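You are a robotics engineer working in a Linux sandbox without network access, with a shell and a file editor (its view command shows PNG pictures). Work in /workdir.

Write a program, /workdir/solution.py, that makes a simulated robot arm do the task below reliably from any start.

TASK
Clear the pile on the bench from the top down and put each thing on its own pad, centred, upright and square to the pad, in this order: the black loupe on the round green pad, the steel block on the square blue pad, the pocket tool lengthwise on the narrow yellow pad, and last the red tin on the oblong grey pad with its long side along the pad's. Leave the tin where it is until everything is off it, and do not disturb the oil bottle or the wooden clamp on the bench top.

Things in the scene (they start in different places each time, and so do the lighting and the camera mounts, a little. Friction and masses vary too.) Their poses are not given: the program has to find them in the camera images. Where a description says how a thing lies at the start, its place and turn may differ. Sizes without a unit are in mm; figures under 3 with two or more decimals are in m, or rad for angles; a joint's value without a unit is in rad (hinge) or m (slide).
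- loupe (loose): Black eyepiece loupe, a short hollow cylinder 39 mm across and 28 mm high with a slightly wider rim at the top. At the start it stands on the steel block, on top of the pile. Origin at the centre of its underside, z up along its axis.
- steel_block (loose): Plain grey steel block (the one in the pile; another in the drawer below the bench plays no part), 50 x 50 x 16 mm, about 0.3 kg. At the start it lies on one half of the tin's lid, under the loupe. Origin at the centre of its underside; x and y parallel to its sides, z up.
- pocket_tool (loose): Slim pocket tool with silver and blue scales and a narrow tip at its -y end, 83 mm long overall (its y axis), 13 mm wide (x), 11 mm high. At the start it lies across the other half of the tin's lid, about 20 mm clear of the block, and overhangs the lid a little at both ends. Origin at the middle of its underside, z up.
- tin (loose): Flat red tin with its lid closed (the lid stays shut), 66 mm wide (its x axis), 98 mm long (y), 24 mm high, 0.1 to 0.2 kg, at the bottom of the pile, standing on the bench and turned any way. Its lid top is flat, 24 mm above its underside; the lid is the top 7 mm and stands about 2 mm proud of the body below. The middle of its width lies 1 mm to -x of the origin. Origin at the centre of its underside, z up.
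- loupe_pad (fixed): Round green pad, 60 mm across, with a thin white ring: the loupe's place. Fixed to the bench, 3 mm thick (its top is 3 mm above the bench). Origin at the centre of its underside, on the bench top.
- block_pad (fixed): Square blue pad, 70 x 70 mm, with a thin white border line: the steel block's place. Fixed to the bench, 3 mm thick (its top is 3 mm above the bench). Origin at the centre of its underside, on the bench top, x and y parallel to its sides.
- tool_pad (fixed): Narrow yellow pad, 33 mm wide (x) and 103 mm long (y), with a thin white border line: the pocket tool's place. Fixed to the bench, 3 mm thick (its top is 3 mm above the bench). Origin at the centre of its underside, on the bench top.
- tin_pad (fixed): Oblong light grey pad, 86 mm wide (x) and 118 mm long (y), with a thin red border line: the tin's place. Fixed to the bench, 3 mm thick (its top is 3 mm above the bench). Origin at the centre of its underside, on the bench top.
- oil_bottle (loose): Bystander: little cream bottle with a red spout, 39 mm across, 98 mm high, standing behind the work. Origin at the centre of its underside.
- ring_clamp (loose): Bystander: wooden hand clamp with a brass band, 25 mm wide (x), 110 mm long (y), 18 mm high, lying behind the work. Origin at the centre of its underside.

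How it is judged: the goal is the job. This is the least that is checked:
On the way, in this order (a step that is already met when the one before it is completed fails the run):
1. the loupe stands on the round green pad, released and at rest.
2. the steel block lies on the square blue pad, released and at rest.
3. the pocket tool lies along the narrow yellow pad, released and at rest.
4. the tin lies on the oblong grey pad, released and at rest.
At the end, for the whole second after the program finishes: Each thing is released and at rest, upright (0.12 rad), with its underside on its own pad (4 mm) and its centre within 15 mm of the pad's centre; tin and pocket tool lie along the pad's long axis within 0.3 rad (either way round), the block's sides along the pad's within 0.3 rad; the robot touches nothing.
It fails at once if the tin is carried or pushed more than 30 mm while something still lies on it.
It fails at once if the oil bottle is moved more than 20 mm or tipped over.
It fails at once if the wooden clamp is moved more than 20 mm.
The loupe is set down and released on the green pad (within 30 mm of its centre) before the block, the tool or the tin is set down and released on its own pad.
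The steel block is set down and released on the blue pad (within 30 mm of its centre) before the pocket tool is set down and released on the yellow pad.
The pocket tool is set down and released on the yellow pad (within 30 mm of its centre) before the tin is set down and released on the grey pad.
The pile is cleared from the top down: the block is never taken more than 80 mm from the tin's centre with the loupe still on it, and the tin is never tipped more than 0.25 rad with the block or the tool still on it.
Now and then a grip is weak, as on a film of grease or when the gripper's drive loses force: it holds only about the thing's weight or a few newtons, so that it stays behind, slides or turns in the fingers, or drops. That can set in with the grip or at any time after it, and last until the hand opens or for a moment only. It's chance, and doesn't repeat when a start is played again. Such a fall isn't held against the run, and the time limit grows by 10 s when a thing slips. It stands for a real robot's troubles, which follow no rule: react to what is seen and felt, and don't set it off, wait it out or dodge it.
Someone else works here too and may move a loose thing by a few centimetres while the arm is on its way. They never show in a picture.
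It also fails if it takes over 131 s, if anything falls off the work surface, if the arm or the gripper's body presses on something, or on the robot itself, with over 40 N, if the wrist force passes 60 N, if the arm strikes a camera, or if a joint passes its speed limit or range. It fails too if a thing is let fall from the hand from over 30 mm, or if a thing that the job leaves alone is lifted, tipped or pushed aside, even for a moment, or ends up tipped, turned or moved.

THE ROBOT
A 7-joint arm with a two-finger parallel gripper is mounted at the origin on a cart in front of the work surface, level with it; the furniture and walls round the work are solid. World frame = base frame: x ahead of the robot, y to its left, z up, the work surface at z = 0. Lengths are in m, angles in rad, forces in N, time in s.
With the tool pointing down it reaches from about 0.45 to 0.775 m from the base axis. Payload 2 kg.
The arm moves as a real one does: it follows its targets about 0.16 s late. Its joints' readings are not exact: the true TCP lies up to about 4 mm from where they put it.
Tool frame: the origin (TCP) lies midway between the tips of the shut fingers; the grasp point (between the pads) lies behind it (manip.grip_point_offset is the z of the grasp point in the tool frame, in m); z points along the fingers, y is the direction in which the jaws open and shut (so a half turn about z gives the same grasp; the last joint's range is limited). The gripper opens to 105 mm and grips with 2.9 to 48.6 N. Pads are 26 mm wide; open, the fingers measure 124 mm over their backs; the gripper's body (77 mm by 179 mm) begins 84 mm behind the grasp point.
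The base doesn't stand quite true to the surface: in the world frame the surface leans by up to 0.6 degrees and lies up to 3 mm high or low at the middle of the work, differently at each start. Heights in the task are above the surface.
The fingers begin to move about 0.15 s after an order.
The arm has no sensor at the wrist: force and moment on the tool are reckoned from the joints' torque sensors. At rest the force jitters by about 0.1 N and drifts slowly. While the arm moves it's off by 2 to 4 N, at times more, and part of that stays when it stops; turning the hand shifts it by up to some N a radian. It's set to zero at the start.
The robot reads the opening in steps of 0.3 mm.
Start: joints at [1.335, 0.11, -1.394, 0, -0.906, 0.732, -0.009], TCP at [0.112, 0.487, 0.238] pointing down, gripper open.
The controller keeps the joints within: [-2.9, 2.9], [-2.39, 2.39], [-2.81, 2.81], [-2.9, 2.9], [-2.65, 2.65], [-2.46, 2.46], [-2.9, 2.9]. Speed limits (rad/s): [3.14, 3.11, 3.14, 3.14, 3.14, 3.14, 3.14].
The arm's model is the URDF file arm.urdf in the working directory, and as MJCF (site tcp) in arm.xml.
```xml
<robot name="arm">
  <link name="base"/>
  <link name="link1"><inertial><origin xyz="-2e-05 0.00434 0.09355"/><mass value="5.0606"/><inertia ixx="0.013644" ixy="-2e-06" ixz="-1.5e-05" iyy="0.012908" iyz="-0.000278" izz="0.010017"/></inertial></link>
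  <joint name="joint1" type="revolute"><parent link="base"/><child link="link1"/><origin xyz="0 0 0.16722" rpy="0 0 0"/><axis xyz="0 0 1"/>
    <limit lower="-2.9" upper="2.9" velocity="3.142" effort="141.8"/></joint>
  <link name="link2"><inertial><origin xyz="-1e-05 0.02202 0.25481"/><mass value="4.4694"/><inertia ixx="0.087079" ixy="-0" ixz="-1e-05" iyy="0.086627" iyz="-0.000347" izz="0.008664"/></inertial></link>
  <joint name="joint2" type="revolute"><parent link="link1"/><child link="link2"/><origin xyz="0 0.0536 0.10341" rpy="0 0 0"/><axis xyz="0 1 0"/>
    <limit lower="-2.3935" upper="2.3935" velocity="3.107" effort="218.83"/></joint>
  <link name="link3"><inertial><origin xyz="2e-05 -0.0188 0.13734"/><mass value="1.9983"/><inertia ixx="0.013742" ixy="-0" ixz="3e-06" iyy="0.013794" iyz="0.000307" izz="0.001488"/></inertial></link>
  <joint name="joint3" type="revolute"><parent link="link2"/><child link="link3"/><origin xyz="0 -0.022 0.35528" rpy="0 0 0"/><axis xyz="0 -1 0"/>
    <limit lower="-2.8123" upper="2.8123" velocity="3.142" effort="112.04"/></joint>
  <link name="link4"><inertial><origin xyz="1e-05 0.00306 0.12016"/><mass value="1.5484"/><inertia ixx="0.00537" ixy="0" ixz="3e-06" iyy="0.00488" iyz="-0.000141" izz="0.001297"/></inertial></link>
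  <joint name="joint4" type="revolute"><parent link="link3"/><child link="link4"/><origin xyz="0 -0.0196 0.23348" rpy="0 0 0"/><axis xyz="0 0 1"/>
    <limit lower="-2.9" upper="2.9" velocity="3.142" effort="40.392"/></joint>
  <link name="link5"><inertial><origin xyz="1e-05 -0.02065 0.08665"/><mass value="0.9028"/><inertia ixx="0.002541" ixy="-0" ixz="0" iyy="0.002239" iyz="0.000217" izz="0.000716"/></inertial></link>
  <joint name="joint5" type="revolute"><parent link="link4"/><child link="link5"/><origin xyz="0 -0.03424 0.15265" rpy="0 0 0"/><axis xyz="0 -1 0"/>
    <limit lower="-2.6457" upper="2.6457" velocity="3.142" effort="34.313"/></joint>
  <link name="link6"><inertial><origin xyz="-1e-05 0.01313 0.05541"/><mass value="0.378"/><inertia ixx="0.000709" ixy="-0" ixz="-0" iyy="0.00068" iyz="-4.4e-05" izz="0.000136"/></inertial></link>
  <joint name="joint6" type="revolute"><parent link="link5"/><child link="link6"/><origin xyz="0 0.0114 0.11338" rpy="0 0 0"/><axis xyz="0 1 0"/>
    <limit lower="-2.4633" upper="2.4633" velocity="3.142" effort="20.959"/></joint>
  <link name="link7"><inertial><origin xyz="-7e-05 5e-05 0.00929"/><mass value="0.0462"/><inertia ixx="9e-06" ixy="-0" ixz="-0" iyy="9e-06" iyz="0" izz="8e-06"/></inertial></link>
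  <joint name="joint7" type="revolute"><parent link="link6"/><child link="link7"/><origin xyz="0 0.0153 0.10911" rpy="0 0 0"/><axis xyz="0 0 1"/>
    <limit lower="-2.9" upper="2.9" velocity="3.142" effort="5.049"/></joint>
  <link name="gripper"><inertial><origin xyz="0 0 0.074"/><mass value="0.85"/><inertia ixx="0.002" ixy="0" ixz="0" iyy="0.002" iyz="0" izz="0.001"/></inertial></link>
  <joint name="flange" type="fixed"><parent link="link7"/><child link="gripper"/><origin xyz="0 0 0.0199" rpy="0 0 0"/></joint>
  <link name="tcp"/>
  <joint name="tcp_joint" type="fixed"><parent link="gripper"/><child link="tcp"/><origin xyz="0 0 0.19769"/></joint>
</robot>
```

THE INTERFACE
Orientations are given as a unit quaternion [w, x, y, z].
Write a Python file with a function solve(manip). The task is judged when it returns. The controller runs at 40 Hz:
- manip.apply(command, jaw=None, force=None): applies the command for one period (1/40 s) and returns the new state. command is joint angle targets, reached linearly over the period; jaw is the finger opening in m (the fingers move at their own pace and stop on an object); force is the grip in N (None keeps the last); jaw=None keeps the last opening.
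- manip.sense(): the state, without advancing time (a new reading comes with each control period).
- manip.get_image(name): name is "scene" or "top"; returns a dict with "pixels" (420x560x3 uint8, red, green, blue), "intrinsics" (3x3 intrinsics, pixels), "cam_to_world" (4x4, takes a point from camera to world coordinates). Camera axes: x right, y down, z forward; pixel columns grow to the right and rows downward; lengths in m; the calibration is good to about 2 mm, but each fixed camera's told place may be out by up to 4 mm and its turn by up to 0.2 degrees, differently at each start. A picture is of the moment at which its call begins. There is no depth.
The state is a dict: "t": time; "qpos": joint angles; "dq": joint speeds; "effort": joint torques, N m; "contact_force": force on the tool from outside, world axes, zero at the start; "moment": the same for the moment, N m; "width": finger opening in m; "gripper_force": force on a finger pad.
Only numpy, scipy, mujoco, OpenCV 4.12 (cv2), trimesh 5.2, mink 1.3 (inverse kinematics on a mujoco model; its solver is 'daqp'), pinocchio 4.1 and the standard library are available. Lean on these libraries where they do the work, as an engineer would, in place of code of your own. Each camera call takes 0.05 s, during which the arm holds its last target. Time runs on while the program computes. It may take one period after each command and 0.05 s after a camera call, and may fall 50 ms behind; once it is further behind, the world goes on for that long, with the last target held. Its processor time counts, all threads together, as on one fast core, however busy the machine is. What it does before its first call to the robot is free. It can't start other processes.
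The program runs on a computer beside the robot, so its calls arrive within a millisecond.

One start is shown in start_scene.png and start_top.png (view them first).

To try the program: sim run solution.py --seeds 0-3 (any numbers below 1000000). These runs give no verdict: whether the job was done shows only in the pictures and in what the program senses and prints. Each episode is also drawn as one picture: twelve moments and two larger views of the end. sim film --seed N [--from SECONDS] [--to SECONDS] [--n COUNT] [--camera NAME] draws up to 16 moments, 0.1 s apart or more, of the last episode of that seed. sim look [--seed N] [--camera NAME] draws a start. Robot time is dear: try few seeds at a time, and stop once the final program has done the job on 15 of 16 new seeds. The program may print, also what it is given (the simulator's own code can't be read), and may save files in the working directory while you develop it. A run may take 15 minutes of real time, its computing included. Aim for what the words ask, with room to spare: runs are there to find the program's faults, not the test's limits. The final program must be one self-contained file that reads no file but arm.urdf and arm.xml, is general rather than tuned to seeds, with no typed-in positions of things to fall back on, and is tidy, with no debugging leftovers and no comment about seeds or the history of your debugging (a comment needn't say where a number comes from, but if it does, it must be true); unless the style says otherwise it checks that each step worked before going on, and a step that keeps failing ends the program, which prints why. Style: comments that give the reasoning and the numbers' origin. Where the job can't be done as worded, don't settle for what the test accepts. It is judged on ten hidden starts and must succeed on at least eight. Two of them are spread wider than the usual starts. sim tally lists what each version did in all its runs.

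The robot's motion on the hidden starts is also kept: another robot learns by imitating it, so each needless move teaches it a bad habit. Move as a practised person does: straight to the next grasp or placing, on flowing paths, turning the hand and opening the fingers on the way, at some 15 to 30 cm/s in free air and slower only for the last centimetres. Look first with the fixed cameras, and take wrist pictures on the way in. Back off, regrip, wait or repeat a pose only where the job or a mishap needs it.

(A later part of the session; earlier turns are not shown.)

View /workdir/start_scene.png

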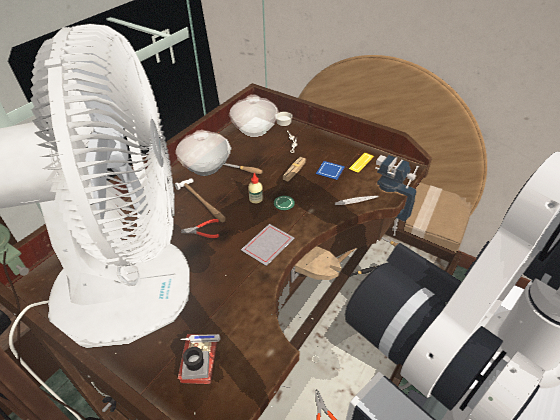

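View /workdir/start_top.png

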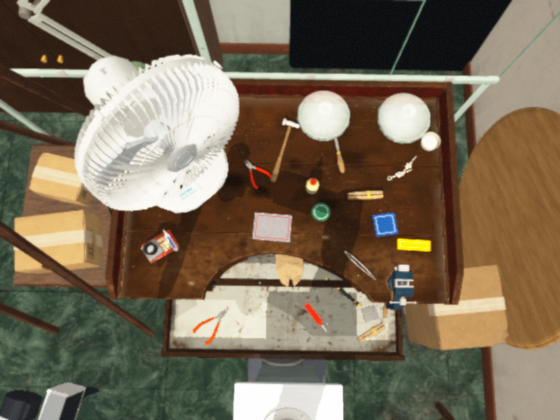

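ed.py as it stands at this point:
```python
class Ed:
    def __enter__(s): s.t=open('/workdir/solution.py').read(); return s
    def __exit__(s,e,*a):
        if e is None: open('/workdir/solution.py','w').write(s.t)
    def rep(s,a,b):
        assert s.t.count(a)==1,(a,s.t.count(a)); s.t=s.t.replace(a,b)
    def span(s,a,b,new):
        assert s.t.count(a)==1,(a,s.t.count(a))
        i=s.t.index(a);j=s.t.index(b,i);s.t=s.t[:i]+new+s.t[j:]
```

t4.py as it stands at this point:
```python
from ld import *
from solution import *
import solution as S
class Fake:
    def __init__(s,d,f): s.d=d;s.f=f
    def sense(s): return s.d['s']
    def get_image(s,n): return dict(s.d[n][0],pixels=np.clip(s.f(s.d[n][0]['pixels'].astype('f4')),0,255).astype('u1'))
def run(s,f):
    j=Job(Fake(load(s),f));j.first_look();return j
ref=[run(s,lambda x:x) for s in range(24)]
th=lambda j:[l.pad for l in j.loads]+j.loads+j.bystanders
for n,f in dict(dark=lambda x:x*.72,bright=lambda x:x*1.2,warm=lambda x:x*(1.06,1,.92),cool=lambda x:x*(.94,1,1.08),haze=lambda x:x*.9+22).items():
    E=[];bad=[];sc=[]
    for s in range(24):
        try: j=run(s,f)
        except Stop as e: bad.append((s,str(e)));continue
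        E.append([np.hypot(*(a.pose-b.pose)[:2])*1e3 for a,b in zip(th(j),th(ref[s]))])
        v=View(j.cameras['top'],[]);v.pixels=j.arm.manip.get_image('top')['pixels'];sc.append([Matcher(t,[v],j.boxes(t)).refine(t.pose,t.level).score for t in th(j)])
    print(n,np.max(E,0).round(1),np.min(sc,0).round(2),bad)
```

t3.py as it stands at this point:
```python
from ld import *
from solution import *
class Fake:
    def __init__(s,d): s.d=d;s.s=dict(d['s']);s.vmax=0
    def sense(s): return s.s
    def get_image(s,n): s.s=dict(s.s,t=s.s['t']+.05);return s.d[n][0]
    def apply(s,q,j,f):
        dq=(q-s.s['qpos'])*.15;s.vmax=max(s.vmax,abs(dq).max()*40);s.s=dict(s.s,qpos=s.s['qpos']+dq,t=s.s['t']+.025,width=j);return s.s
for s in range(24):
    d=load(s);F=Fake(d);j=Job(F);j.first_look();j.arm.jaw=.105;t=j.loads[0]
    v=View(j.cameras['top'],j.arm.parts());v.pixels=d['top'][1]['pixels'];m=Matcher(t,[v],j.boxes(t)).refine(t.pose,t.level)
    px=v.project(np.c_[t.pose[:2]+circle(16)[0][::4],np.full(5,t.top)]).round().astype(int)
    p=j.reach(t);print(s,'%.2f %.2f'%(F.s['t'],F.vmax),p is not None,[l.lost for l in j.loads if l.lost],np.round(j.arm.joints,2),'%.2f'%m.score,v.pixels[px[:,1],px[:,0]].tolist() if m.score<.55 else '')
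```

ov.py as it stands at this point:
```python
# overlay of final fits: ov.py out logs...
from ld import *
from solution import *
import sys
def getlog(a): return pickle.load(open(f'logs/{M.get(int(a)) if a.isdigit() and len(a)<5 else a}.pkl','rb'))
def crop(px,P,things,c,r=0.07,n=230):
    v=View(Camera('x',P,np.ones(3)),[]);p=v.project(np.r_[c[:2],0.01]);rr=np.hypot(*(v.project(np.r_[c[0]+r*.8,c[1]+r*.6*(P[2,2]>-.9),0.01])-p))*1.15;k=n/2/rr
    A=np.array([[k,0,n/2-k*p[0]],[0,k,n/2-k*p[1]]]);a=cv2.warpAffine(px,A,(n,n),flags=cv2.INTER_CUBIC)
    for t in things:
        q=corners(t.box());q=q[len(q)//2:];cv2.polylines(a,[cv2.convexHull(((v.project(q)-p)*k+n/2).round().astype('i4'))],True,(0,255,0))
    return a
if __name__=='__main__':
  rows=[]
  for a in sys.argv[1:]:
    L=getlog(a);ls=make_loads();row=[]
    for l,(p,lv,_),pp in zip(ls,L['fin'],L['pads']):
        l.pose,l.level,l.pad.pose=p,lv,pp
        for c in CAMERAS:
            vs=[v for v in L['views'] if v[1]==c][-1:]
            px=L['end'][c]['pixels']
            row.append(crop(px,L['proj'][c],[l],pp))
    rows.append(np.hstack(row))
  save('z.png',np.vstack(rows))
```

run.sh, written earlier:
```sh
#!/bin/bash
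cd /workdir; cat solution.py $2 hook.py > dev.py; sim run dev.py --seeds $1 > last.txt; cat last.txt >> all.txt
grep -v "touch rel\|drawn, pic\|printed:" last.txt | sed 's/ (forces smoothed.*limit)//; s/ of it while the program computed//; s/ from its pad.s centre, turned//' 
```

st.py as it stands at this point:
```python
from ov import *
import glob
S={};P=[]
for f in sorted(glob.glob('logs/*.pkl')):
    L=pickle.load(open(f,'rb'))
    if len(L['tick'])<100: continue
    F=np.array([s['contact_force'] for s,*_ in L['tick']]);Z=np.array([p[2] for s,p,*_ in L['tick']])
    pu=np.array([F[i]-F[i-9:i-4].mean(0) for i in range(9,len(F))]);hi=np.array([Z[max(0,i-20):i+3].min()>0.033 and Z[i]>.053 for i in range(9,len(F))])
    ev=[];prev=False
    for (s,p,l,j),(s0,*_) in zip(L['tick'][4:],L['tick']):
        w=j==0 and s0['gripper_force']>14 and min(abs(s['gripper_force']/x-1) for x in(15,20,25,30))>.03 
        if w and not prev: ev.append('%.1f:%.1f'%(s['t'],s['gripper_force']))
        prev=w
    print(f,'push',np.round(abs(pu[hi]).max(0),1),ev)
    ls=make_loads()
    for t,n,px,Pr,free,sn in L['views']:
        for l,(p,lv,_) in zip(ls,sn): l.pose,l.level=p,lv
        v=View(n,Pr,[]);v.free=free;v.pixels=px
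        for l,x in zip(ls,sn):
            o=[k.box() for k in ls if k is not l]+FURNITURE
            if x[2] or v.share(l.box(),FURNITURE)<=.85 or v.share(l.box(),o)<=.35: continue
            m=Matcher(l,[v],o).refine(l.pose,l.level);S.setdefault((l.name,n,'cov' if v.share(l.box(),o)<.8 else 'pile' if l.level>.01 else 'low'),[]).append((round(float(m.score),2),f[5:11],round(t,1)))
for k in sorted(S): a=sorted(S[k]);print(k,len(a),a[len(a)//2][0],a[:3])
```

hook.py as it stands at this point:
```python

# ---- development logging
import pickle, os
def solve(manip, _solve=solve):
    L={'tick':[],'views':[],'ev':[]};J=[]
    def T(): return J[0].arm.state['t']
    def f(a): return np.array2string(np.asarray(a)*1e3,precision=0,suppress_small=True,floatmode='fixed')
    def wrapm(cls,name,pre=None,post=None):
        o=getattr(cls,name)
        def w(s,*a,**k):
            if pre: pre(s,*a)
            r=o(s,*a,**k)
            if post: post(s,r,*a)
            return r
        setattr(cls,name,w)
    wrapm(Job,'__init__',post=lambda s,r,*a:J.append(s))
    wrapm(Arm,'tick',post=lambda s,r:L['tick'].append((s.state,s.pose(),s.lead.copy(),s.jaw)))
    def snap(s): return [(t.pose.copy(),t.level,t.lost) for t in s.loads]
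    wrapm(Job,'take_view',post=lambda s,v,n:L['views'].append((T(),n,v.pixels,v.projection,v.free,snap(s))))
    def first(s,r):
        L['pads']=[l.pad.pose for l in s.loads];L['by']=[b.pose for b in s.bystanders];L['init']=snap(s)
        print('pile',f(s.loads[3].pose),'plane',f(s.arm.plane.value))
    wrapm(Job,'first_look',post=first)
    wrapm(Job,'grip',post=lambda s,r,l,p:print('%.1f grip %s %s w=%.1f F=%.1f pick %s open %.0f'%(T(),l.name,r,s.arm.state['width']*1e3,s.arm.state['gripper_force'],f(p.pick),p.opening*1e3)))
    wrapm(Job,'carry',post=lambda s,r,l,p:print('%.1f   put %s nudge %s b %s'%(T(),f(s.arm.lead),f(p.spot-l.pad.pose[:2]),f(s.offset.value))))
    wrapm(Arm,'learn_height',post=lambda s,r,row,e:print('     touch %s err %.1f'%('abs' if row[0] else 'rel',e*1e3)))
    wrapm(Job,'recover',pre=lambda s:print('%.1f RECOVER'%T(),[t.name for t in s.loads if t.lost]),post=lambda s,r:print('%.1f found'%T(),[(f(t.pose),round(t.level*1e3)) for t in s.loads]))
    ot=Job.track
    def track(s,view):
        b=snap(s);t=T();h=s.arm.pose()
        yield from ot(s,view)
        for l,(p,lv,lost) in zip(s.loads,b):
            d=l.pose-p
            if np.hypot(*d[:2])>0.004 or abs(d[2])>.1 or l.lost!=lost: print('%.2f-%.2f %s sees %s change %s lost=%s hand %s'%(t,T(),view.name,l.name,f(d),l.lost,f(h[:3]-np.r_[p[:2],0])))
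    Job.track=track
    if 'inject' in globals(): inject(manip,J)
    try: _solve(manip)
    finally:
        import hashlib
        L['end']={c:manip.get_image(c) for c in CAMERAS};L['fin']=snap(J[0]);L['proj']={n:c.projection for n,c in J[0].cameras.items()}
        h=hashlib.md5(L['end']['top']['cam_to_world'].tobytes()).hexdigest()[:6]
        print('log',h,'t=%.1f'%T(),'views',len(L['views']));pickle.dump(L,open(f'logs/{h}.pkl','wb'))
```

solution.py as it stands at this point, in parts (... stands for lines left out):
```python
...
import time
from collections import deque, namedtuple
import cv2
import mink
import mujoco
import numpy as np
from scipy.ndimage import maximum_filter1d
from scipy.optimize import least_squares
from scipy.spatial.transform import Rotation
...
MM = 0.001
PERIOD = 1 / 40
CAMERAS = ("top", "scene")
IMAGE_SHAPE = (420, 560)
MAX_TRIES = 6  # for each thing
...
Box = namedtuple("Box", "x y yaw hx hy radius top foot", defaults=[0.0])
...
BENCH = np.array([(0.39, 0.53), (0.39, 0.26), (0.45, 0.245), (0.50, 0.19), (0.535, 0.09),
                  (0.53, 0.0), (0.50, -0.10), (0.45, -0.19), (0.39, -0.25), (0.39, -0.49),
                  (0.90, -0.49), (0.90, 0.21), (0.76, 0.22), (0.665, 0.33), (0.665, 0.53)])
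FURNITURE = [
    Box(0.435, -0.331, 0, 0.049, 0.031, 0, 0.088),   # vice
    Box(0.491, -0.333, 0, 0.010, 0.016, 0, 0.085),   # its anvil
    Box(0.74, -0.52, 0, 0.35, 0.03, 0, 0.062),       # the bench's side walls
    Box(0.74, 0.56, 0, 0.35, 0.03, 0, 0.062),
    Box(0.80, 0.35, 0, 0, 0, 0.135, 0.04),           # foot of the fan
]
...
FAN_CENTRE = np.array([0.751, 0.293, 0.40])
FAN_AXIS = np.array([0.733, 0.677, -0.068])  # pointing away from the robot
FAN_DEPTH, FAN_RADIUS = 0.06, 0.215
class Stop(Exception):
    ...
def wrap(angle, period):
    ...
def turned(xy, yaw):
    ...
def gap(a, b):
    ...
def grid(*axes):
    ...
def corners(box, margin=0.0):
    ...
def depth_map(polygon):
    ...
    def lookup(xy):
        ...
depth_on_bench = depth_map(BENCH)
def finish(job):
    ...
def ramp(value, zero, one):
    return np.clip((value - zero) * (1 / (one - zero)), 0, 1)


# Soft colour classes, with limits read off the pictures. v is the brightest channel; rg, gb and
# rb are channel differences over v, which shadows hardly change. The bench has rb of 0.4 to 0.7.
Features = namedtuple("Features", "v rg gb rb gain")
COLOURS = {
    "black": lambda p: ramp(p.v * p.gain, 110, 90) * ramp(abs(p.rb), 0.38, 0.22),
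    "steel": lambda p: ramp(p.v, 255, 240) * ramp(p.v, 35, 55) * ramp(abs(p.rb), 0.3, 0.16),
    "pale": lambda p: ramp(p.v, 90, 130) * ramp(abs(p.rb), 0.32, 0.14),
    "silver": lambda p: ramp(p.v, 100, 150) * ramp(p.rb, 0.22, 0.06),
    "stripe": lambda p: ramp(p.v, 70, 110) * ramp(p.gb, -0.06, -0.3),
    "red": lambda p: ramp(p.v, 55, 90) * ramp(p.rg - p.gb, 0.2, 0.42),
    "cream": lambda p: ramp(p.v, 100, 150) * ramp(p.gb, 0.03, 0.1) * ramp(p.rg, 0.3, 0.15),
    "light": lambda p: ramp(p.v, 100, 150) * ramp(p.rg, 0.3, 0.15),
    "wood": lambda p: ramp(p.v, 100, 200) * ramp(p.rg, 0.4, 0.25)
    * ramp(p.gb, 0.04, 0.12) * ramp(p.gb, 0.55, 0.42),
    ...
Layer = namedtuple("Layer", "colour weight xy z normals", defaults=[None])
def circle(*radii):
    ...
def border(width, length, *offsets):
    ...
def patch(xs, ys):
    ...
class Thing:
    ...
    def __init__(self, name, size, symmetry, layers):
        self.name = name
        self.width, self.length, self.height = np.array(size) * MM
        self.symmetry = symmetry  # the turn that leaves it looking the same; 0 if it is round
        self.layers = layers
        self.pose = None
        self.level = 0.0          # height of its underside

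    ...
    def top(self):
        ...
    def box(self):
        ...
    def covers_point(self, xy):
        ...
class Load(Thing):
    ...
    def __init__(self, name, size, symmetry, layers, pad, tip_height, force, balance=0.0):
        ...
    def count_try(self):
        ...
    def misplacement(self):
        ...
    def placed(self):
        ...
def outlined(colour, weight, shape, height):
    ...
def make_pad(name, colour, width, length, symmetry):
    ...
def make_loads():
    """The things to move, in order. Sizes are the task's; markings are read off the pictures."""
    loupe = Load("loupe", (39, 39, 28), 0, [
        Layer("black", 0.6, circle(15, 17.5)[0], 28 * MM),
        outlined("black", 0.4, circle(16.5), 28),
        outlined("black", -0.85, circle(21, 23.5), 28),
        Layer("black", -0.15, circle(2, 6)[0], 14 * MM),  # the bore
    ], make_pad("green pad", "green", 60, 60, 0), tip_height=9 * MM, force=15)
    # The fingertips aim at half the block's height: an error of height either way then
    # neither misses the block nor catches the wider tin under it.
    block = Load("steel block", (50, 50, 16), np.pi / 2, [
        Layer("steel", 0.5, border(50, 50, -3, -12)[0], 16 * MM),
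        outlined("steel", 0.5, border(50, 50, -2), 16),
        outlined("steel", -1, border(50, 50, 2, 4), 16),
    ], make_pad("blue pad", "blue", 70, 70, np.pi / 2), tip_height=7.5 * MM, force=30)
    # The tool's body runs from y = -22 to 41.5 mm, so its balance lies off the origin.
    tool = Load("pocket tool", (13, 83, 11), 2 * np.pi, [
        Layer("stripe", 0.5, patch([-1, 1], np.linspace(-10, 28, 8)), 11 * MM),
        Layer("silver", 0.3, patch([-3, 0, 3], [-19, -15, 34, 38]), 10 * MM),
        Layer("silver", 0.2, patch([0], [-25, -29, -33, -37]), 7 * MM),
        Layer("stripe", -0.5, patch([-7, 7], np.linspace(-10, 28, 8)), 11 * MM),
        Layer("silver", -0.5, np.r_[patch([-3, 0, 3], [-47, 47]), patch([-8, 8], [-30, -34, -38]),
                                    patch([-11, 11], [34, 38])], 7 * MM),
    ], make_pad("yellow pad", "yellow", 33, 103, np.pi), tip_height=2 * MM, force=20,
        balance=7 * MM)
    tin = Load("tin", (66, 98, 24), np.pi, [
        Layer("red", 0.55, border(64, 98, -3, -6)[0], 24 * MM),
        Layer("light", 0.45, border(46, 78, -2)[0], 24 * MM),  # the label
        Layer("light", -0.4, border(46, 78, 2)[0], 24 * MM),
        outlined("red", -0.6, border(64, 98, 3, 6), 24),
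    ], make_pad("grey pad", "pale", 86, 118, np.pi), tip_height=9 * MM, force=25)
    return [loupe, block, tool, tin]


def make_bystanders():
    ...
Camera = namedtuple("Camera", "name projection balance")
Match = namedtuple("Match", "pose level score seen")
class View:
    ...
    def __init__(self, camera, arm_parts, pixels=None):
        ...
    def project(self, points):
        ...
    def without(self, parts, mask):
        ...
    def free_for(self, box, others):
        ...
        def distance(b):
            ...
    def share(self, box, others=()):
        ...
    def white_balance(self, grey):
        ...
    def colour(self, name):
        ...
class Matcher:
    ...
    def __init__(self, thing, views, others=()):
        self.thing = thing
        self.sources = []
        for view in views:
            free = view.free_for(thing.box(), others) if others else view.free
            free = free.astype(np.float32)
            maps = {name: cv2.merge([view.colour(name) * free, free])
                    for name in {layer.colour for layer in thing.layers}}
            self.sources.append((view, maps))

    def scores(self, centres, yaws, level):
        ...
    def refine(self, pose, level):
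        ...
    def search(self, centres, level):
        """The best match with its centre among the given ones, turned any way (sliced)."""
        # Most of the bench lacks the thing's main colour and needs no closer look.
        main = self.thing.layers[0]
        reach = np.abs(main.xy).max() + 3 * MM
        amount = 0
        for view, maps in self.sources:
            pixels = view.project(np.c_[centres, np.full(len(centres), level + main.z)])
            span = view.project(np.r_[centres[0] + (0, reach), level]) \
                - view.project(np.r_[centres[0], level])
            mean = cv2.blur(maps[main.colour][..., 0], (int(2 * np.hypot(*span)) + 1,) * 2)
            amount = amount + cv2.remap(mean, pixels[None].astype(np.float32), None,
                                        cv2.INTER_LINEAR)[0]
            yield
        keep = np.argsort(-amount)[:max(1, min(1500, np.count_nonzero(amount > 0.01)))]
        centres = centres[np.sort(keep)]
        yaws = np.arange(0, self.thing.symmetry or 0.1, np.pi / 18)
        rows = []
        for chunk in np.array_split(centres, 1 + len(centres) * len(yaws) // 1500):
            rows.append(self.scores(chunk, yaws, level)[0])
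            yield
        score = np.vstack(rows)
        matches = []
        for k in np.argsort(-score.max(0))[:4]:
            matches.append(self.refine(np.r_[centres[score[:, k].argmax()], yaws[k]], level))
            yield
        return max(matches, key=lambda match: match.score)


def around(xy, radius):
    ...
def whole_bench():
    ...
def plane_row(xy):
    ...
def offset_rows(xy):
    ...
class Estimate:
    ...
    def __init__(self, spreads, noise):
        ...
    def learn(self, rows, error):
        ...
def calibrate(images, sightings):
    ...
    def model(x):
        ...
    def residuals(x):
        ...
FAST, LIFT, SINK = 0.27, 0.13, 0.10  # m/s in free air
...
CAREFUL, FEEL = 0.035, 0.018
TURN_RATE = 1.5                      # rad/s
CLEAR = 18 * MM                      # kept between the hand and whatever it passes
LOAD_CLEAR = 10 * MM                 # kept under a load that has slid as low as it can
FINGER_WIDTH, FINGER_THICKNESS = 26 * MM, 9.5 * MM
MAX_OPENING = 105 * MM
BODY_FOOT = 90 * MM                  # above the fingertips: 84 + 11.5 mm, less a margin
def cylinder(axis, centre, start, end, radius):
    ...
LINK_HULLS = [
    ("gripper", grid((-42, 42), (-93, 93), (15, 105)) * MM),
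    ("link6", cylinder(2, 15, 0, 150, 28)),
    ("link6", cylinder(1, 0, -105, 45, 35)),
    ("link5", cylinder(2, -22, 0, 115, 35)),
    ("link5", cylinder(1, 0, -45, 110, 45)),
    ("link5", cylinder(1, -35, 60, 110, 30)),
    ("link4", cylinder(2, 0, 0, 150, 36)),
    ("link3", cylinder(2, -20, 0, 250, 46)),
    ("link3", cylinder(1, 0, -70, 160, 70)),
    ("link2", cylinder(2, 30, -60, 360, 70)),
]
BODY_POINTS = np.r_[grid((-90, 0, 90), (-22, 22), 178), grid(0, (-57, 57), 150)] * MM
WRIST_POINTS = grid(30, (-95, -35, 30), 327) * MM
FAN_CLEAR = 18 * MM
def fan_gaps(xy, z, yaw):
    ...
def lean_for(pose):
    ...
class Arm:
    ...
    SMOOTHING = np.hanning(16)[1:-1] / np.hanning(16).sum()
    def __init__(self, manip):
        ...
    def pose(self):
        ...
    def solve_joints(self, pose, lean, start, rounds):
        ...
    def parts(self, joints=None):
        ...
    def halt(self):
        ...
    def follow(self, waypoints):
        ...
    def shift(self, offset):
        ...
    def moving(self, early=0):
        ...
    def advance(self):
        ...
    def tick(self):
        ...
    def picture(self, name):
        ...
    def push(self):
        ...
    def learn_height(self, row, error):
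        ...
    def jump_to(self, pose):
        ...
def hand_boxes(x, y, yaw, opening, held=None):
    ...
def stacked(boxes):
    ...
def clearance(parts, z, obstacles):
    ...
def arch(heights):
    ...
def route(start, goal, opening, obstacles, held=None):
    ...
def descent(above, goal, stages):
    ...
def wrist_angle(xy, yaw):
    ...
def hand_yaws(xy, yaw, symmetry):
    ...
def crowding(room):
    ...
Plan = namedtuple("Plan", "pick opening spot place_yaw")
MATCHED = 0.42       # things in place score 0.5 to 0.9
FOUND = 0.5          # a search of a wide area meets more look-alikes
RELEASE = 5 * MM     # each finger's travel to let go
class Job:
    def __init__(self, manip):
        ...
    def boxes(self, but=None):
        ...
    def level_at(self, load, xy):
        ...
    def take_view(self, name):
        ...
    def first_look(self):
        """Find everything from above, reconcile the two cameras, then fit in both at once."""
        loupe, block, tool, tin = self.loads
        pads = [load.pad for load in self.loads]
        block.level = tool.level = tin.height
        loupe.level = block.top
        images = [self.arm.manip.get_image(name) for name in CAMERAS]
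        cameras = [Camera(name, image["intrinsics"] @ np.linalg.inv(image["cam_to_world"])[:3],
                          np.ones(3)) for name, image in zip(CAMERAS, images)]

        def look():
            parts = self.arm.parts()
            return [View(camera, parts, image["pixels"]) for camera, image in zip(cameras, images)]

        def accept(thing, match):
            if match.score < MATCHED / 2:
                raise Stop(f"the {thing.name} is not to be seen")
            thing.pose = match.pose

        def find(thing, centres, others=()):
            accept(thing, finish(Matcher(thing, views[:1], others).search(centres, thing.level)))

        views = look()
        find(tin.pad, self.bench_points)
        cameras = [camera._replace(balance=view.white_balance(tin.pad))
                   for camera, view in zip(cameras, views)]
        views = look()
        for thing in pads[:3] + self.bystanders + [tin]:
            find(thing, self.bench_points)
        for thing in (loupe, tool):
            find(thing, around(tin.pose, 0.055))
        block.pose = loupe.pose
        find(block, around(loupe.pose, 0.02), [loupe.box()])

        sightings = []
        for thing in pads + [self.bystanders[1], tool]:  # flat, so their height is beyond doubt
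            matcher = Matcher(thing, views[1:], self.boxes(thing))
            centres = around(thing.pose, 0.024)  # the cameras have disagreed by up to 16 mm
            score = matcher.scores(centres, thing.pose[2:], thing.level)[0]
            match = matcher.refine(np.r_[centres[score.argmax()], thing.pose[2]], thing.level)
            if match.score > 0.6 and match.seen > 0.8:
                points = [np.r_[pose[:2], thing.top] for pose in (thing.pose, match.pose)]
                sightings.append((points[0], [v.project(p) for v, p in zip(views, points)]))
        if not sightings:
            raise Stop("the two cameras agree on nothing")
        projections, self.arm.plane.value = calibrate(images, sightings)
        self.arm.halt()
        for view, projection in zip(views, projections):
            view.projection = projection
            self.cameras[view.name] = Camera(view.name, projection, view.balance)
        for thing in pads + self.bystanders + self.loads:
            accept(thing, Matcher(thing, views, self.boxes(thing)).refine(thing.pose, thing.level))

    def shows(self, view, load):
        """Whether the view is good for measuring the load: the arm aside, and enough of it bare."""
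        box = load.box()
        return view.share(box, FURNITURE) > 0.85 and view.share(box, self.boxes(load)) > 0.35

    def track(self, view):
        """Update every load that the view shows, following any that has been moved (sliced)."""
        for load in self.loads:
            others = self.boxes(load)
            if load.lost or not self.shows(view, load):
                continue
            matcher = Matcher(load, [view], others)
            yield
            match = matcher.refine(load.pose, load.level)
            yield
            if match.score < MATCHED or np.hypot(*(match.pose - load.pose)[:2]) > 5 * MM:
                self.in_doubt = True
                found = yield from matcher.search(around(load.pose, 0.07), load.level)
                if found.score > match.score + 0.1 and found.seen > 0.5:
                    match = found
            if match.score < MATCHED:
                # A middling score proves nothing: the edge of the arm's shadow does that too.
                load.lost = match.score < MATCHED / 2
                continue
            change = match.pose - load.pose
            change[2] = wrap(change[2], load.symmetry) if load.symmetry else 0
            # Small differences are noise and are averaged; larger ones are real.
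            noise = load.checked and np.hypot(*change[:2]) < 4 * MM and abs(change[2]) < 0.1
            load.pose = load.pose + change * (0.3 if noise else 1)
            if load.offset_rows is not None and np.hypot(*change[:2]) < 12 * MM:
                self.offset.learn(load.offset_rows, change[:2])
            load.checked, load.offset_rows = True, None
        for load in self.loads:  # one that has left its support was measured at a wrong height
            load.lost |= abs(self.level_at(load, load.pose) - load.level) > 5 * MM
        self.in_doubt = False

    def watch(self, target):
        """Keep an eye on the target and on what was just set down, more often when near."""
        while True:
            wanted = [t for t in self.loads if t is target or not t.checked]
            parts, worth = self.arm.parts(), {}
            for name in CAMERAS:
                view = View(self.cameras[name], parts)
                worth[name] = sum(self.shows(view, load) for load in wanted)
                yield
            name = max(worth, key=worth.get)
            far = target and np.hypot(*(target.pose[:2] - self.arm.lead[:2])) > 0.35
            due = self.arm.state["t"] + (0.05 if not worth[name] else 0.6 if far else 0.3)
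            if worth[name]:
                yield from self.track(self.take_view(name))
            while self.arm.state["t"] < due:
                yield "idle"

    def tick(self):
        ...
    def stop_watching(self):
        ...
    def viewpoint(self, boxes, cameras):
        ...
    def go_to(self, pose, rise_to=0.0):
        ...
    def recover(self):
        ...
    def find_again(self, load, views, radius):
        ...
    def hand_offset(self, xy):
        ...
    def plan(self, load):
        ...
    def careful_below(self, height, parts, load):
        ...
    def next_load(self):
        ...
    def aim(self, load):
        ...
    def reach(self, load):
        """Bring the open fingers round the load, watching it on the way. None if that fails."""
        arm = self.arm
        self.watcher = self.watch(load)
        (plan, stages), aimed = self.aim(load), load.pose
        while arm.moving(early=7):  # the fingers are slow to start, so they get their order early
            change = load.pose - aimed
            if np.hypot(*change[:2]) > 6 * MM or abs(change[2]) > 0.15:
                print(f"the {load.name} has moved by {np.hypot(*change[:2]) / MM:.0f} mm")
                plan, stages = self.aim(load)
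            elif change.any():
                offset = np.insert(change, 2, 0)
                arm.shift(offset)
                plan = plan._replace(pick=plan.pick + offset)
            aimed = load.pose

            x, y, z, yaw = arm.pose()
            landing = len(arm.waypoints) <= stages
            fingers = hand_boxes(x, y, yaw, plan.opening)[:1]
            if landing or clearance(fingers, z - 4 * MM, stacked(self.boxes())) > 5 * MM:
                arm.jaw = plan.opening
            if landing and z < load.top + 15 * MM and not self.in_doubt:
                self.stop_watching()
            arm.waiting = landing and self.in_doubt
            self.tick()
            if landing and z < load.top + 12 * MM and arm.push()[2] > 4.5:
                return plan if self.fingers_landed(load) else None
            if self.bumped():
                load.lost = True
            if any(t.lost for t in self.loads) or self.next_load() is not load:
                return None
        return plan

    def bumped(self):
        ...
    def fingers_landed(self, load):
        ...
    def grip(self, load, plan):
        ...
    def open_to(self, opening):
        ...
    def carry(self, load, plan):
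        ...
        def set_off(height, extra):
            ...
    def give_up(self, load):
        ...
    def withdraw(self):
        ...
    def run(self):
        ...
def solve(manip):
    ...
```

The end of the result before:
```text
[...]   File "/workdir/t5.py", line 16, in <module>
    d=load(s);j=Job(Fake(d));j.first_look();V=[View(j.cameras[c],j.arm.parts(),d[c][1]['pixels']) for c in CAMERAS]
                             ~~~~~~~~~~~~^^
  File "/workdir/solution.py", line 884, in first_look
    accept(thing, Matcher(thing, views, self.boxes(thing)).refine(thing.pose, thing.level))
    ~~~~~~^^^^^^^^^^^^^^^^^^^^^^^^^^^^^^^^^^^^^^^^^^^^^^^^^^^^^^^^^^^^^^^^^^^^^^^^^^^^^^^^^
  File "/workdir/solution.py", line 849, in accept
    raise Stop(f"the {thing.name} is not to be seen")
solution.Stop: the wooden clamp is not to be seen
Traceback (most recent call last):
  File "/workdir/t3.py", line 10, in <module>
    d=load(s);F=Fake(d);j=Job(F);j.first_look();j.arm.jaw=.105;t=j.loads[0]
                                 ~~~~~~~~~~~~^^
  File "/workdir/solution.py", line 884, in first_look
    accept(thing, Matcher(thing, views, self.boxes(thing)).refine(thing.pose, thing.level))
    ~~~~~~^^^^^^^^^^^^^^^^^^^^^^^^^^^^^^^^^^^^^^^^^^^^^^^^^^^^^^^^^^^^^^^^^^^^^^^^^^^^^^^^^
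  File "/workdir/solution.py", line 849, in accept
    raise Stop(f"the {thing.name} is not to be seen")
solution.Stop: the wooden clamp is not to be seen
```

```bash
cd /workdir; python - <<'E'
from ed import Ed
with Ed() as e:
    e.rep('''        for thing in pads[:3] + self.bystanders + [tin]:
            find(thing, self.bench_points)
''','''        points, taken = self.bench_points, tin.pad
        for thing in pads[:3] + [tin] + self.bystanders:
            # A place that is taken is searched no more: the yellow pad could pass for the clamp.
            points = points[gap(taken.box(), Box(*points.T, 0, 0, 0, 0, 0)) > 10 * MM]
            find(thing, points)
            taken = thing
''')
    e.rep('''ramp(p.rg, 0.4, 0.25)
    * ramp(p.gb, 0.04, 0.12) * ramp(p.gb, 0.55, 0.42)''','ramp(p.gb, 0.04, 0.12) * ramp(p.rg, 0.4, 0.25)')
E
python t4.py; python t5.py; python t3.py > o.txt; grep -c True o.txt
```

```text
dark [0.5 0.9 1.3 0.7 1.8 2.2 0.7 2.2 7.7 1. ] [0.85 0.81 0.68 0.72 0.64 0.52 0.69 0.66 0.52 0.69] []
bright [0.6 0.8 0.8 0.4 1.9 3.5 1.  2.7 1.1 1.1] [0.79 0.62 0.54 0.64 0.42 0.19 0.55 0.57 0.59 0.9 ] [(5, 'the steel block is not to be seen'), (8, 'the steel block is not to be seen'), (20, 'the wooden clamp is not to be seen')]
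warm [0.2 0.1 0.1 0.3 0.2 0.7 0.3 1.5 0.3 0.5] [0.79 0.67 0.58 0.64 0.66 0.58 0.77 0.63 0.55 0.91] []
cool [  0.3   0.6   0.8   0.6   0.3   0.5   0.8   1.4   0.4 188.8] [0.79 0.66 0.58 0.65 0.65 0.58 0.61 0.65 0.55 0.31] []
haze [  0.3   0.5   0.9   0.4   2.7   0.5   0.4   1.7   0.9 198.2] [0.79 0.64 0.57 0.61 0.62 0.61 0.75 0.66 0.58 0.24] []
clamp? 22 [ 0.69393198 -0.38422915  2.66818267]
tin [ 1.53  1.56 41.03  0.7   0.62] [  4.52   5.52 114.99   0.76   0.77] [0.04 0.07 1.   0.62 0.32]
loupe true [(0.64, 11), (0.64, '171d20'), (0.65, 'b36cde')] 
   false [(0.5, 0.2, 'fb6aa7', [698.0, -71.0]), (0.31, 1.0, '8a1a50', [457.0, -325.0]), (0.29, 2.0, 'fdf684', [453.0, -322.0]), (0.28, 1.0, '45aeb3', [438.0, -365.0]), (0.28, 2.0, '2fc144', [448.0, -314.0])]
steel block true [(0.66, 3), (0.68, '45aeb3'), (0.69, 11)] 
   false [(0.47, 2.0, '2fc144', [581.0, 184.0]), (0.45, 2.0, 1, [489.0, 359.0]), (0.45, 2.0, '8a1a50', [543.0, 253.0]), (0.43, 2.0, '9ebdc5', [492.0, 280.0]), (0.42, 2.0, 19, [670.0, 195.0])]
pocket tool true [(0.6, '8a1a50'), (0.74, '494648'), (0.75, 3)] 
   false [(0.74, 1.0, 'fb6aa7', [657.0, -275.0]), (0.71, 2.0, '3d072b', [475.0, 430.0]), (0.69, 2.0, 'fdf684', [699.0, 84.0]), (0.69, 1.0, '935757', [684.0, -131.0]), (0.68, 0.6, '2fc144', [499.0, -387.0])]
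tin true [(0.62, '45aeb3'), (0.63, 'c754cf'), (0.64, '3d072b')] 
   false [(0.35, 0.7, 'b36cde', [487.0, -338.0]), (0.23, 0.8, '581757', [679.0, -21.0]), (0.22, 0.8, '2fc144', [696.0, -10.0]), (0.21, 1.4, 'fdf684', [659.0, 58.0]), (0.21, 1.0, 'fb6aa7', [659.0, -228.0])]
24
```

```bash
cd /workdir; python - <<'E'
from ed import Ed
with Ed() as e:
    e.rep('ramp(p.v, 255, 240) * ramp(p.v, 35, 55)','ramp(p.v, 275, 240) * ramp(p.v, 35, 55)')
    e.span('        # Most of the bench lacks','        yaws = np.arange(0','''        # Only spots with more of the thing's main colour than their surroundings need a close look.
        main = self.thing.layers[0]
        reach = np.abs(main.xy).max() + 3 * MM
        amount = 0
        for view, maps in self.sources:
            pixels = view.project(np.c_[centres, np.full(len(centres), level + main.z)])
            ends = view.project(np.c_[centres.mean(0) + [(0, -reach), (0, reach)], (level, level)])
            size = int(np.hypot(*(ends[1] - ends[0]))) | 1
            colour = maps[main.colour][..., 0]
            excess = cv2.blur(colour, (size, size)) - 0.7 * cv2.blur(colour, (2 * size + 1,) * 2)
            amount = amount + cv2.remap(excess, pixels[None].astype(np.float32), None,
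                                        cv2.INTER_LINEAR)[0]
            yield
        centres = centres[np.sort(np.argsort(-amount)[:3000 if len(centres) > 3000 else 700])]
''')
    e.rep('''            free = view.free_for(thing.box(), others) if others else view.free
            free = free.astype(np.float32)
''','''            free = view.free_for(thing.box(), others) if others else view.free.copy()
            free = view.without([corners(t.box(), 2 * MM) for t in thing.lookalikes], free)
            free = free.astype(np.float32)
''')
    e.rep('''        self.pose = None
''','''        self.lookalikes = []      # things that could pass for it, and are blanked out
        self.pose = None
''')
    e.rep('''        balance=7 * MM)
''','''        balance=7 * MM)
    tool.lookalikes = [block.pad]  # beside the block its margin is a blue stripe too
''')
E
cat > sw2.py <<'E'
from ov import *
import glob
class Fake:
    def __init__(s,d): s.d=d
    def sense(s): return s.d['s']
    def get_image(s,n): return s.d[n][0]
C=[]
for s in range(24):
    d=load(s);j=Job(Fake(d));j.first_look();C.append(('cov',j.loads[3].pose,0,j.boxes(j.loads[3]),[View(j.cameras[c],[],d[c][1]['pixels']) for c in CAMERAS]))
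t=j.loads[3]
for f in glob.glob('logs/*.pkl'):
    L=pickle.load(open(f,'rb'));V={}
    if '8a1a' in f: continue
    for tt,n,px,P,free,sn in L['views']:
        if sn[2][1]<.01 and sn[3][1]==0:
            v=View(Camera(n,P,np.ones(3)),[],px);v.free=free;t.pose=sn[3][0];t.level=0
            if v.share(t.box())>.9: V[n]=v;p=t.pose
    if len(V)==2: C.append(('bare',p,0,[],[V[c] for c in CAMERAS]))
R=lambda w,*o:Layer("red",w,border(64,98,*o)[0],.024)
Li=lambda w,*o:Layer("light",w,border(46,78,*o)[0],.024)
O=lambda w,*o:outlined("red",w,border(64,98,*o),24)
for k,ly in dict(cur=[R(.55,-3,-6),Li(.45,-2),Li(-.4,2),O(-.6,3,6)],a=[R(.65,-2,-7),Li(.35,-2),Li(-.2,2),O(-.8,2,4)],b=[R(.7,-1.5,-4.5,-7.5),Li(.3,-1.5,-4),O(-1,1.5,4)],c=[R(.6,-1.5,-7.5),Li(.4,-1.5),O(-.7,1.5,4),Layer("red",-.3,border(46,78,-1.5)[0],.024)]).items():
    t.layers=ly;D={}
    for g,p,lv,o,V in C:
        t.pose=p;a,b=[Matcher(t,[v],o).refine(p,0) for v in V];D.setdefault(g,[]).append([np.hypot(*(a.pose-b.pose)[:2])*1e3,abs(a.pose-b.pose)[2]*1e3,a.score,b.score])
    print(k,*[f'{g}{len(d)} {np.mean(d,0).round(2)} max {np.max(d,0)[:2].round(1)} min {np.min(d,0)[2:].round(2)}' for g,d in D.items()])
E
python sw2.py; python t4.py
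```

```text
cur cov24 [ 2.49 43.4   0.71  0.62] max [  7.  117.7] min [0.63 0.32] bare11 [0.94 4.03 0.77 0.81] max [ 1.8 10.8] min [0.73 0.75]
a cov24 [ 2.63 35.33  0.64  0.62] max [ 6.1 87.9] min [0.57 0.34] bare11 [1.1  5.17 0.67 0.77] max [ 2.7 15.5] min [0.57 0.68]
b cov24 [ 3.15 32.43  0.62  0.62] max [ 10.8 129.7] min [0.56 0.37] bare11 [1.25 7.5  0.65 0.76] max [ 3.1 18.4] min [0.55 0.68]
c cov24 [ 2.5  33.64  0.61  0.57] max [  6.  104.4] min [0.51 0.29] bare11 [1.03 7.5  0.64 0.7 ] max [ 2.8 14.9] min [0.55 0.58]
dark [0.5 0.9 1.4 0.7 1.8 1.9 0.7 2.1 7.7 1. ] [0.85 0.81 0.68 0.72 0.64 0.52 0.69 0.66 0.52 0.69] []
bright [0.4 0.8 0.8 0.5 2.1 2.1 0.7 2.9 1.1 1.1] [0.79 0.61 0.54 0.64 0.42 0.34 0.55 0.57 0.59 0.9 ] []
warm [0.2 0.1 0.1 0.3 0.2 0.4 0.3 0.8 0.3 0.5] [0.79 0.67 0.58 0.64 0.66 0.53 0.77 0.63 0.55 0.91] []
cool [0.3 0.3 0.2 0.6 0.3 0.5 0.8 2.3 0.2 0.4] [0.79 0.66 0.58 0.65 0.65 0.57 0.61 0.65 0.55 0.91] []
haze [0.3 0.4 0.4 0.4 2.7 0.6 0.4 2.1 0.7 0.5] [0.79 0.64 0.57 0.61 0.62 0.55 0.75 0.66 0.58 0.91] []
```

```bash
cd /workdir; python - <<'E'
from ed import Ed
with Ed() as e:
    e.rep('def track(self, view):','def track(self, view, target=None):')
    e.rep('yield from self.track(self.take_view(name))','yield from self.track(self.take_view(name), target)')
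    e.rep('''            if match.score < MATCHED or np.hypot(*(match.pose - load.pose)[:2]) > 5 * MM:
                self.in_doubt = True
''','''            # A load with others on it shows too little for fine work: only a real move counts.
            covered = any(load.covers_point(t.pose) and t.level > load.level for t in self.loads)
            tolerance = (9 if covered else 5) * MM
            if match.score < MATCHED or np.hypot(*(match.pose - load.pose)[:2]) > tolerance:
                self.in_doubt |= load is target
''')
    e.rep('''            # Small differences are noise''','''            if covered and np.hypot(*change[:2]) < tolerance:
                continue
            # Small differences are noise''')
    e.rep('''        self.watcher = self.watch(load)
''','''        load.checked, self.watcher = False, self.watch(load)
''')
E
sed -i 's/def track(s,view):/def track(s,view,target=None):/; s/yield from ot(s,view)/yield from ot(s,view,target)/' hook.py; python t3.py >o.txt && grep -c True o.txt && ./run.sh 10,11,19-23
```

```text
24
seed 10: ran (32.42 s, 0.38 s)
  peaks: {'wrist_N': 15.77, 'joint_speed': 0.32}
    pile [ 466.  396. 2013.] plane [ 0. -1.  3.]
    3.7 grip loupe True w=37.6 F=15.0 pick [ 486.  407.   49. 2356.] open 71
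    6.2   put [ 546.  251.   11. 2094.] nudge [0. 0.] b [0. 0. 0. 0.]
    8.5 grip steel block True w=49.8 F=30.0 pick [ 487.  407.   32. 1967.] open 82
    12.6   put [ 686. -223.   11.  215.] nudge [0. 0.] b [ 0. -1.  1. -0.]
    14.43-14.55 top sees steel block change [ 0.  5. 11.] lost=False hand [-129.  313.   50.]
         touch abs err 2.3
    17.2 grip pocket tool True w=12.4 F=19.9 pick [428. 390.  26. 463.] open 45
    21.7   put [ 567. -344.    6.  294.] nudge [0. 0.] b [ 2.  1.  3. -1.]
    23.57-23.68 top sees pocket tool change [  1.  -4. -11.] lost=False hand [-14. 359.  48.]
    26.2 grip tin True w=63.8 F=25.0 pick [ 462.  396.    9. 2026.] open 98
    29.6   put [ 655.   34.   12. 2893.] nudge [0. 0.] b [3. 0. 3. 4.]
    loupe: 1.9 mm 0.00 rad
    steel block: 5.0 mm 0.01 rad
    pocket tool: 5.2 mm 0.01 rad
    tin: 3.0 mm 0.00 rad
    log 8a1a50 t=31.0 views 25
seed 11: ran (32.72 s, 0.32 s)
  peaks: {'wrist_N': 14.5, 'joint_speed': 0.42}
    pile [ 591. -343. 3172.] plane [-0.  1. -2.]
    5.9 grip loupe True w=37.6 F=15.0 pick [ 592. -319.   49. 1047.] open 71
    10.6   put [ 562.  409.   11. 2095.] nudge [0. 0.] b [0. 0. 0. 0.]
    15.0 grip steel block True w=49.8 F=30.0 pick [ 590. -323.   32.  -92.] open 82
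    17.6   put [ 676.  -71.   11. -268.] nudge [0. 0.] b [-0.  1. -0.  1.]
         touch abs err -1.4
    21.2 grip pocket tool True w=12.4 F=20.0 pick [  583.  -381.    26. -1547.] open 45
    24.0   put [ 607. -217.    5.  207.] nudge [0. 0.] b [-3. -0.  1.  0.]
    26.2 grip tin True w=63.8 F=25.0 pick [ 594. -343.    9.   30.] open 98
    29.9   put [ 618.  140.   12. -330.] nudge [0. 0.] b [-3. -0.  1.  0.]
    loupe: 2.1 mm 0.00 rad
    steel block: 1.8 mm 0.04 rad
    pocket tool: 0.1 mm 0.01 rad
    tin: 0.9 mm 0.01 rad
    log d71b91 t=31.3 views 23
seed 19: ran (30.47 s, 0.37 s)
  peaks: {'wrist_N': 16.62, 'joint_speed': 0.54}
    pile [ 648. -207. 2736.] plane [0. 0. 1.]
    5.5 grip loupe True w=37.9 F=15.0 pick [ 659. -187.   49. 1309.] open 71
    8.7   put [ 671.  192.   13. 1833.] nudge [0. 0.] b [0. 0. 0. 0.]
    11.7 grip steel block True w=49.8 F=30.0 pick [ 656. -183.   32. 1159.] open 68
    15.6   put [ 506.  430.   11. 1589.] nudge [0. 0.] b [-0.  2.  3.  0.]
         touch abs err 0.4
    20.4 grip pocket tool True w=12.4 F=20.0 pick [ 625. -237.   26. 1184.] open 45
    22.8   put [608. -10.   5.  83.] nudge [0. 0.] b [-0.  2.  2.  1.]
    25.3 grip tin True w=63.8 F=25.0 pick [ 648. -209.    9. -406.] open 98
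    27.6   put [ 573. -334.   12. -309.] nudge [0. 0.] b [1. 2. 2. 1.]
    loupe: 3.1 mm 0.00 rad
    steel block: 1.6 mm 0.01 rad
    pocket tool: 2.4 mm 0.01 rad
    tin: 1.8 mm 0.02 rad
    log 20497c t=29.1 views 21
seed 20: ran (28.96 s, 0.43 s)
  peaks: {'wrist_N': 24.77, 'joint_speed': 0.48}
    pile [ 606. -128. 1212.] plane [-0.  2. -3.]
    5.3 grip loupe True w=37.6 F=15.0 pick [ 625. -132.   49. 1309.] open 71
    the grip on the loupe is weak
    5.7   put [ 625. -132.   49. 1309.] nudge [0. 0.] b [0. 0. 0. 0.]
    6.0 grip loupe True w=37.6 F=15.0 pick [ 625. -132.   49. 1309.] open 71
    8.9   put [ 557. -395.   12.  785.] nudge [0. 0.] b [0. 0. 0. 0.]
    10.13-10.23 scene sees loupe change [-0. -7.  0.] lost=False hand [ 46. 165.  60.]
    11.5 grip steel block True w=49.8 F=29.9 pick [ 628. -136.   32. 1267.] open 82
    13.6   put [ 659. -245.   11. 1913.] nudge [0. 0.] b [-2. -3. -2.  4.]
         touch abs err 1.3
    16.4 grip pocket tool True w=12.4 F=19.9 pick [ 579. -103.   26. 2828.] open 45
    18.9   put [ 597.  150.    5. 3362.] nudge [0. 0.] b [-2. -3. -2.  4.]
    18.96-19.06 top sees steel block change [ -0.  -4. -68.] lost=False hand [-61. 399.   5.]
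    20.18-20.28 scene sees pocket tool change [ 4. -1. -7.] lost=False hand [  12. -124.   43.]
    22.0 grip tin True w=63.8 F=25.0 pick [ 609. -124.    9. 1250.] open 98
    26.1   put [ 464.  288.    2. 3156.] nudge [0. 0.] b [ 3. -5.  1.  6.]
    loupe: 6.0 mm 0.00 rad
    steel block: 4.5 mm 0.05 rad
    pocket tool: 5.2 mm 0.01 rad
    tin: 1.8 mm 0.00 rad
    log daf70e t=27.6 views 24
seed 21: ran (31.18 s, 0.38 s)
  peaks: {'wrist_N': 15.1, 'joint_speed': 0.31}
    pile [ 506.  271. 1254.] plane [ 0. -1. -0.]
    3.8 grip loupe True w=37.6 F=15.0 pick [ 485.  281.   49. 2094.] open 71
    8.2   put [ 549. -361.   13. 1048.] nudge [0. 0.] b [0. 0. 0. 0.]
    12.2 grip steel block True w=49.8 F=30.0 pick [ 486.  277.   32. 1240.] open 82
    16.1   put [ 672. -253.   10. -256.] nudge [0. 0.] b [ 0.  1.  0. -0.]
    17.61-17.76 top sees steel block change [8. 2. 3.] lost=False hand [-66. 254.  50.]
         touch abs err 2.6
    20.1 grip pocket tool True w=12.4 F=19.9 pick [ 537.  254.   26. -309.] open 45
    22.5   put [643.  63.   5. 138.] nudge [0. 0.] b [ 5. -0.  1.  3.]
    25.2 grip tin True w=63.8 F=25.0 pick [ 500.  271.    9. 1258.] open 98
    28.4   put [ 634.  -66.   12. -285.] nudge [0. 0.] b [ 6. -0.  1.  4.]
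    loupe: 0.6 mm 0.00 rad
    steel block: 8.6 mm 0.01 rad
    pocket tool: 2.0 mm 0.01 rad
    tin: 1.7 mm 0.00 rad
    log 187d79 t=29.8 views 25
seed 22: ran (33.52 s, 0.42 s)
  peaks: {'wrist_N': 20.04, 'joint_speed': 0.47}
    pile [ 571. -362.   84.] plane [-1. -0.  0.]
    6.2 grip loupe True w=37.6 F=15.0 pick [ 572. -389.   49. 1047.] open 71
    10.5   put [ 655.  125.    3. 1833.] nudge [0. 0.] b [0. 0. 0. 0.]
    14.2 grip steel block True w=49.8 F=30.0 pick [ 574. -389.   32.   68.] open 82
    16.6   put [ 674. -240.   10.  220.] nudge [0. 0.] b [ 0. -0.  0. -0.]
    17.25-17.35 scene sees steel block change [-3.  3.  3.] lost=False hand [-6. -6. 42.]
         touch abs err 0.9
    19.8 grip pocket tool True w=12.4 F=20.0 pick [  573.  -329.    26. -1472.] open 45
    22.8   put [546.  44.   5. 203.] nudge [0. 0.] b [-1. -1.  2.  4.]
    26.0 grip tin True w=63.8 F=25.0 pick [ 573. -363.    9.   92.] open 90
    30.7   put [484. 418.  12. 105.] nudge [0. 0.] b [-1. -1.  3.  4.]
    loupe: 0.6 mm 0.00 rad
    steel block: 3.0 mm 0.02 rad
    pocket tool: 1.0 mm 0.00 rad
    tin: 0.7 mm 0.01 rad
    log 48e896 t=32.1 views 26
seed 23: ran (32.34 s, 0.42 s)
  peaks: {'wrist_N': 13.75, 'joint_speed': 0.53}
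    pile [ 598. -372. 2360.] plane [-0.  1. -2.]
    6.1 grip loupe True w=37.3 F=14.9 pick [ 615. -358.   49. 1047.] open 71
    10.4   put [ 590.  259.   11. 2094.] nudge [0. 0.] b [0. 0. 0. 0.]
    12.24-12.34 top sees loupe change [-0. -4.  0.] lost=False hand [  12. -313.   58.]
    14.3 grip steel block True w=49.8 F=30.0 pick [ 615. -355.   32. 2215.] open 82
    17.7   put [ 621.  124.   11. 2940.] nudge [0. 0.] b [ 1. -2.  0. -1.]
         touch abs err 3.6
    21.7 grip pocket tool True w=12.4 F=20.0 pick [ 569. -389.   26.  890.] open 45
    24.0   put [ 660. -210.    7.  -73.] nudge [0. 0.] b [ 2. -3.  2.  3.]
    26.4 grip tin True w=64.1 F=24.9 pick [ 597. -368.    9. -782.] open 98
    29.5   put [ 660.  -28.   12. -268.] nudge [0. 0.] b [ 2. -3.  2.  3.]
    loupe: 4.1 mm 0.00 rad
    steel block: 4.4 mm 0.01 rad
    pocket tool: 1.4 mm 0.01 rad
    tin: 1.9 mm 0.03 rad
    log 793032 t=30.9 views 22
7 run
```

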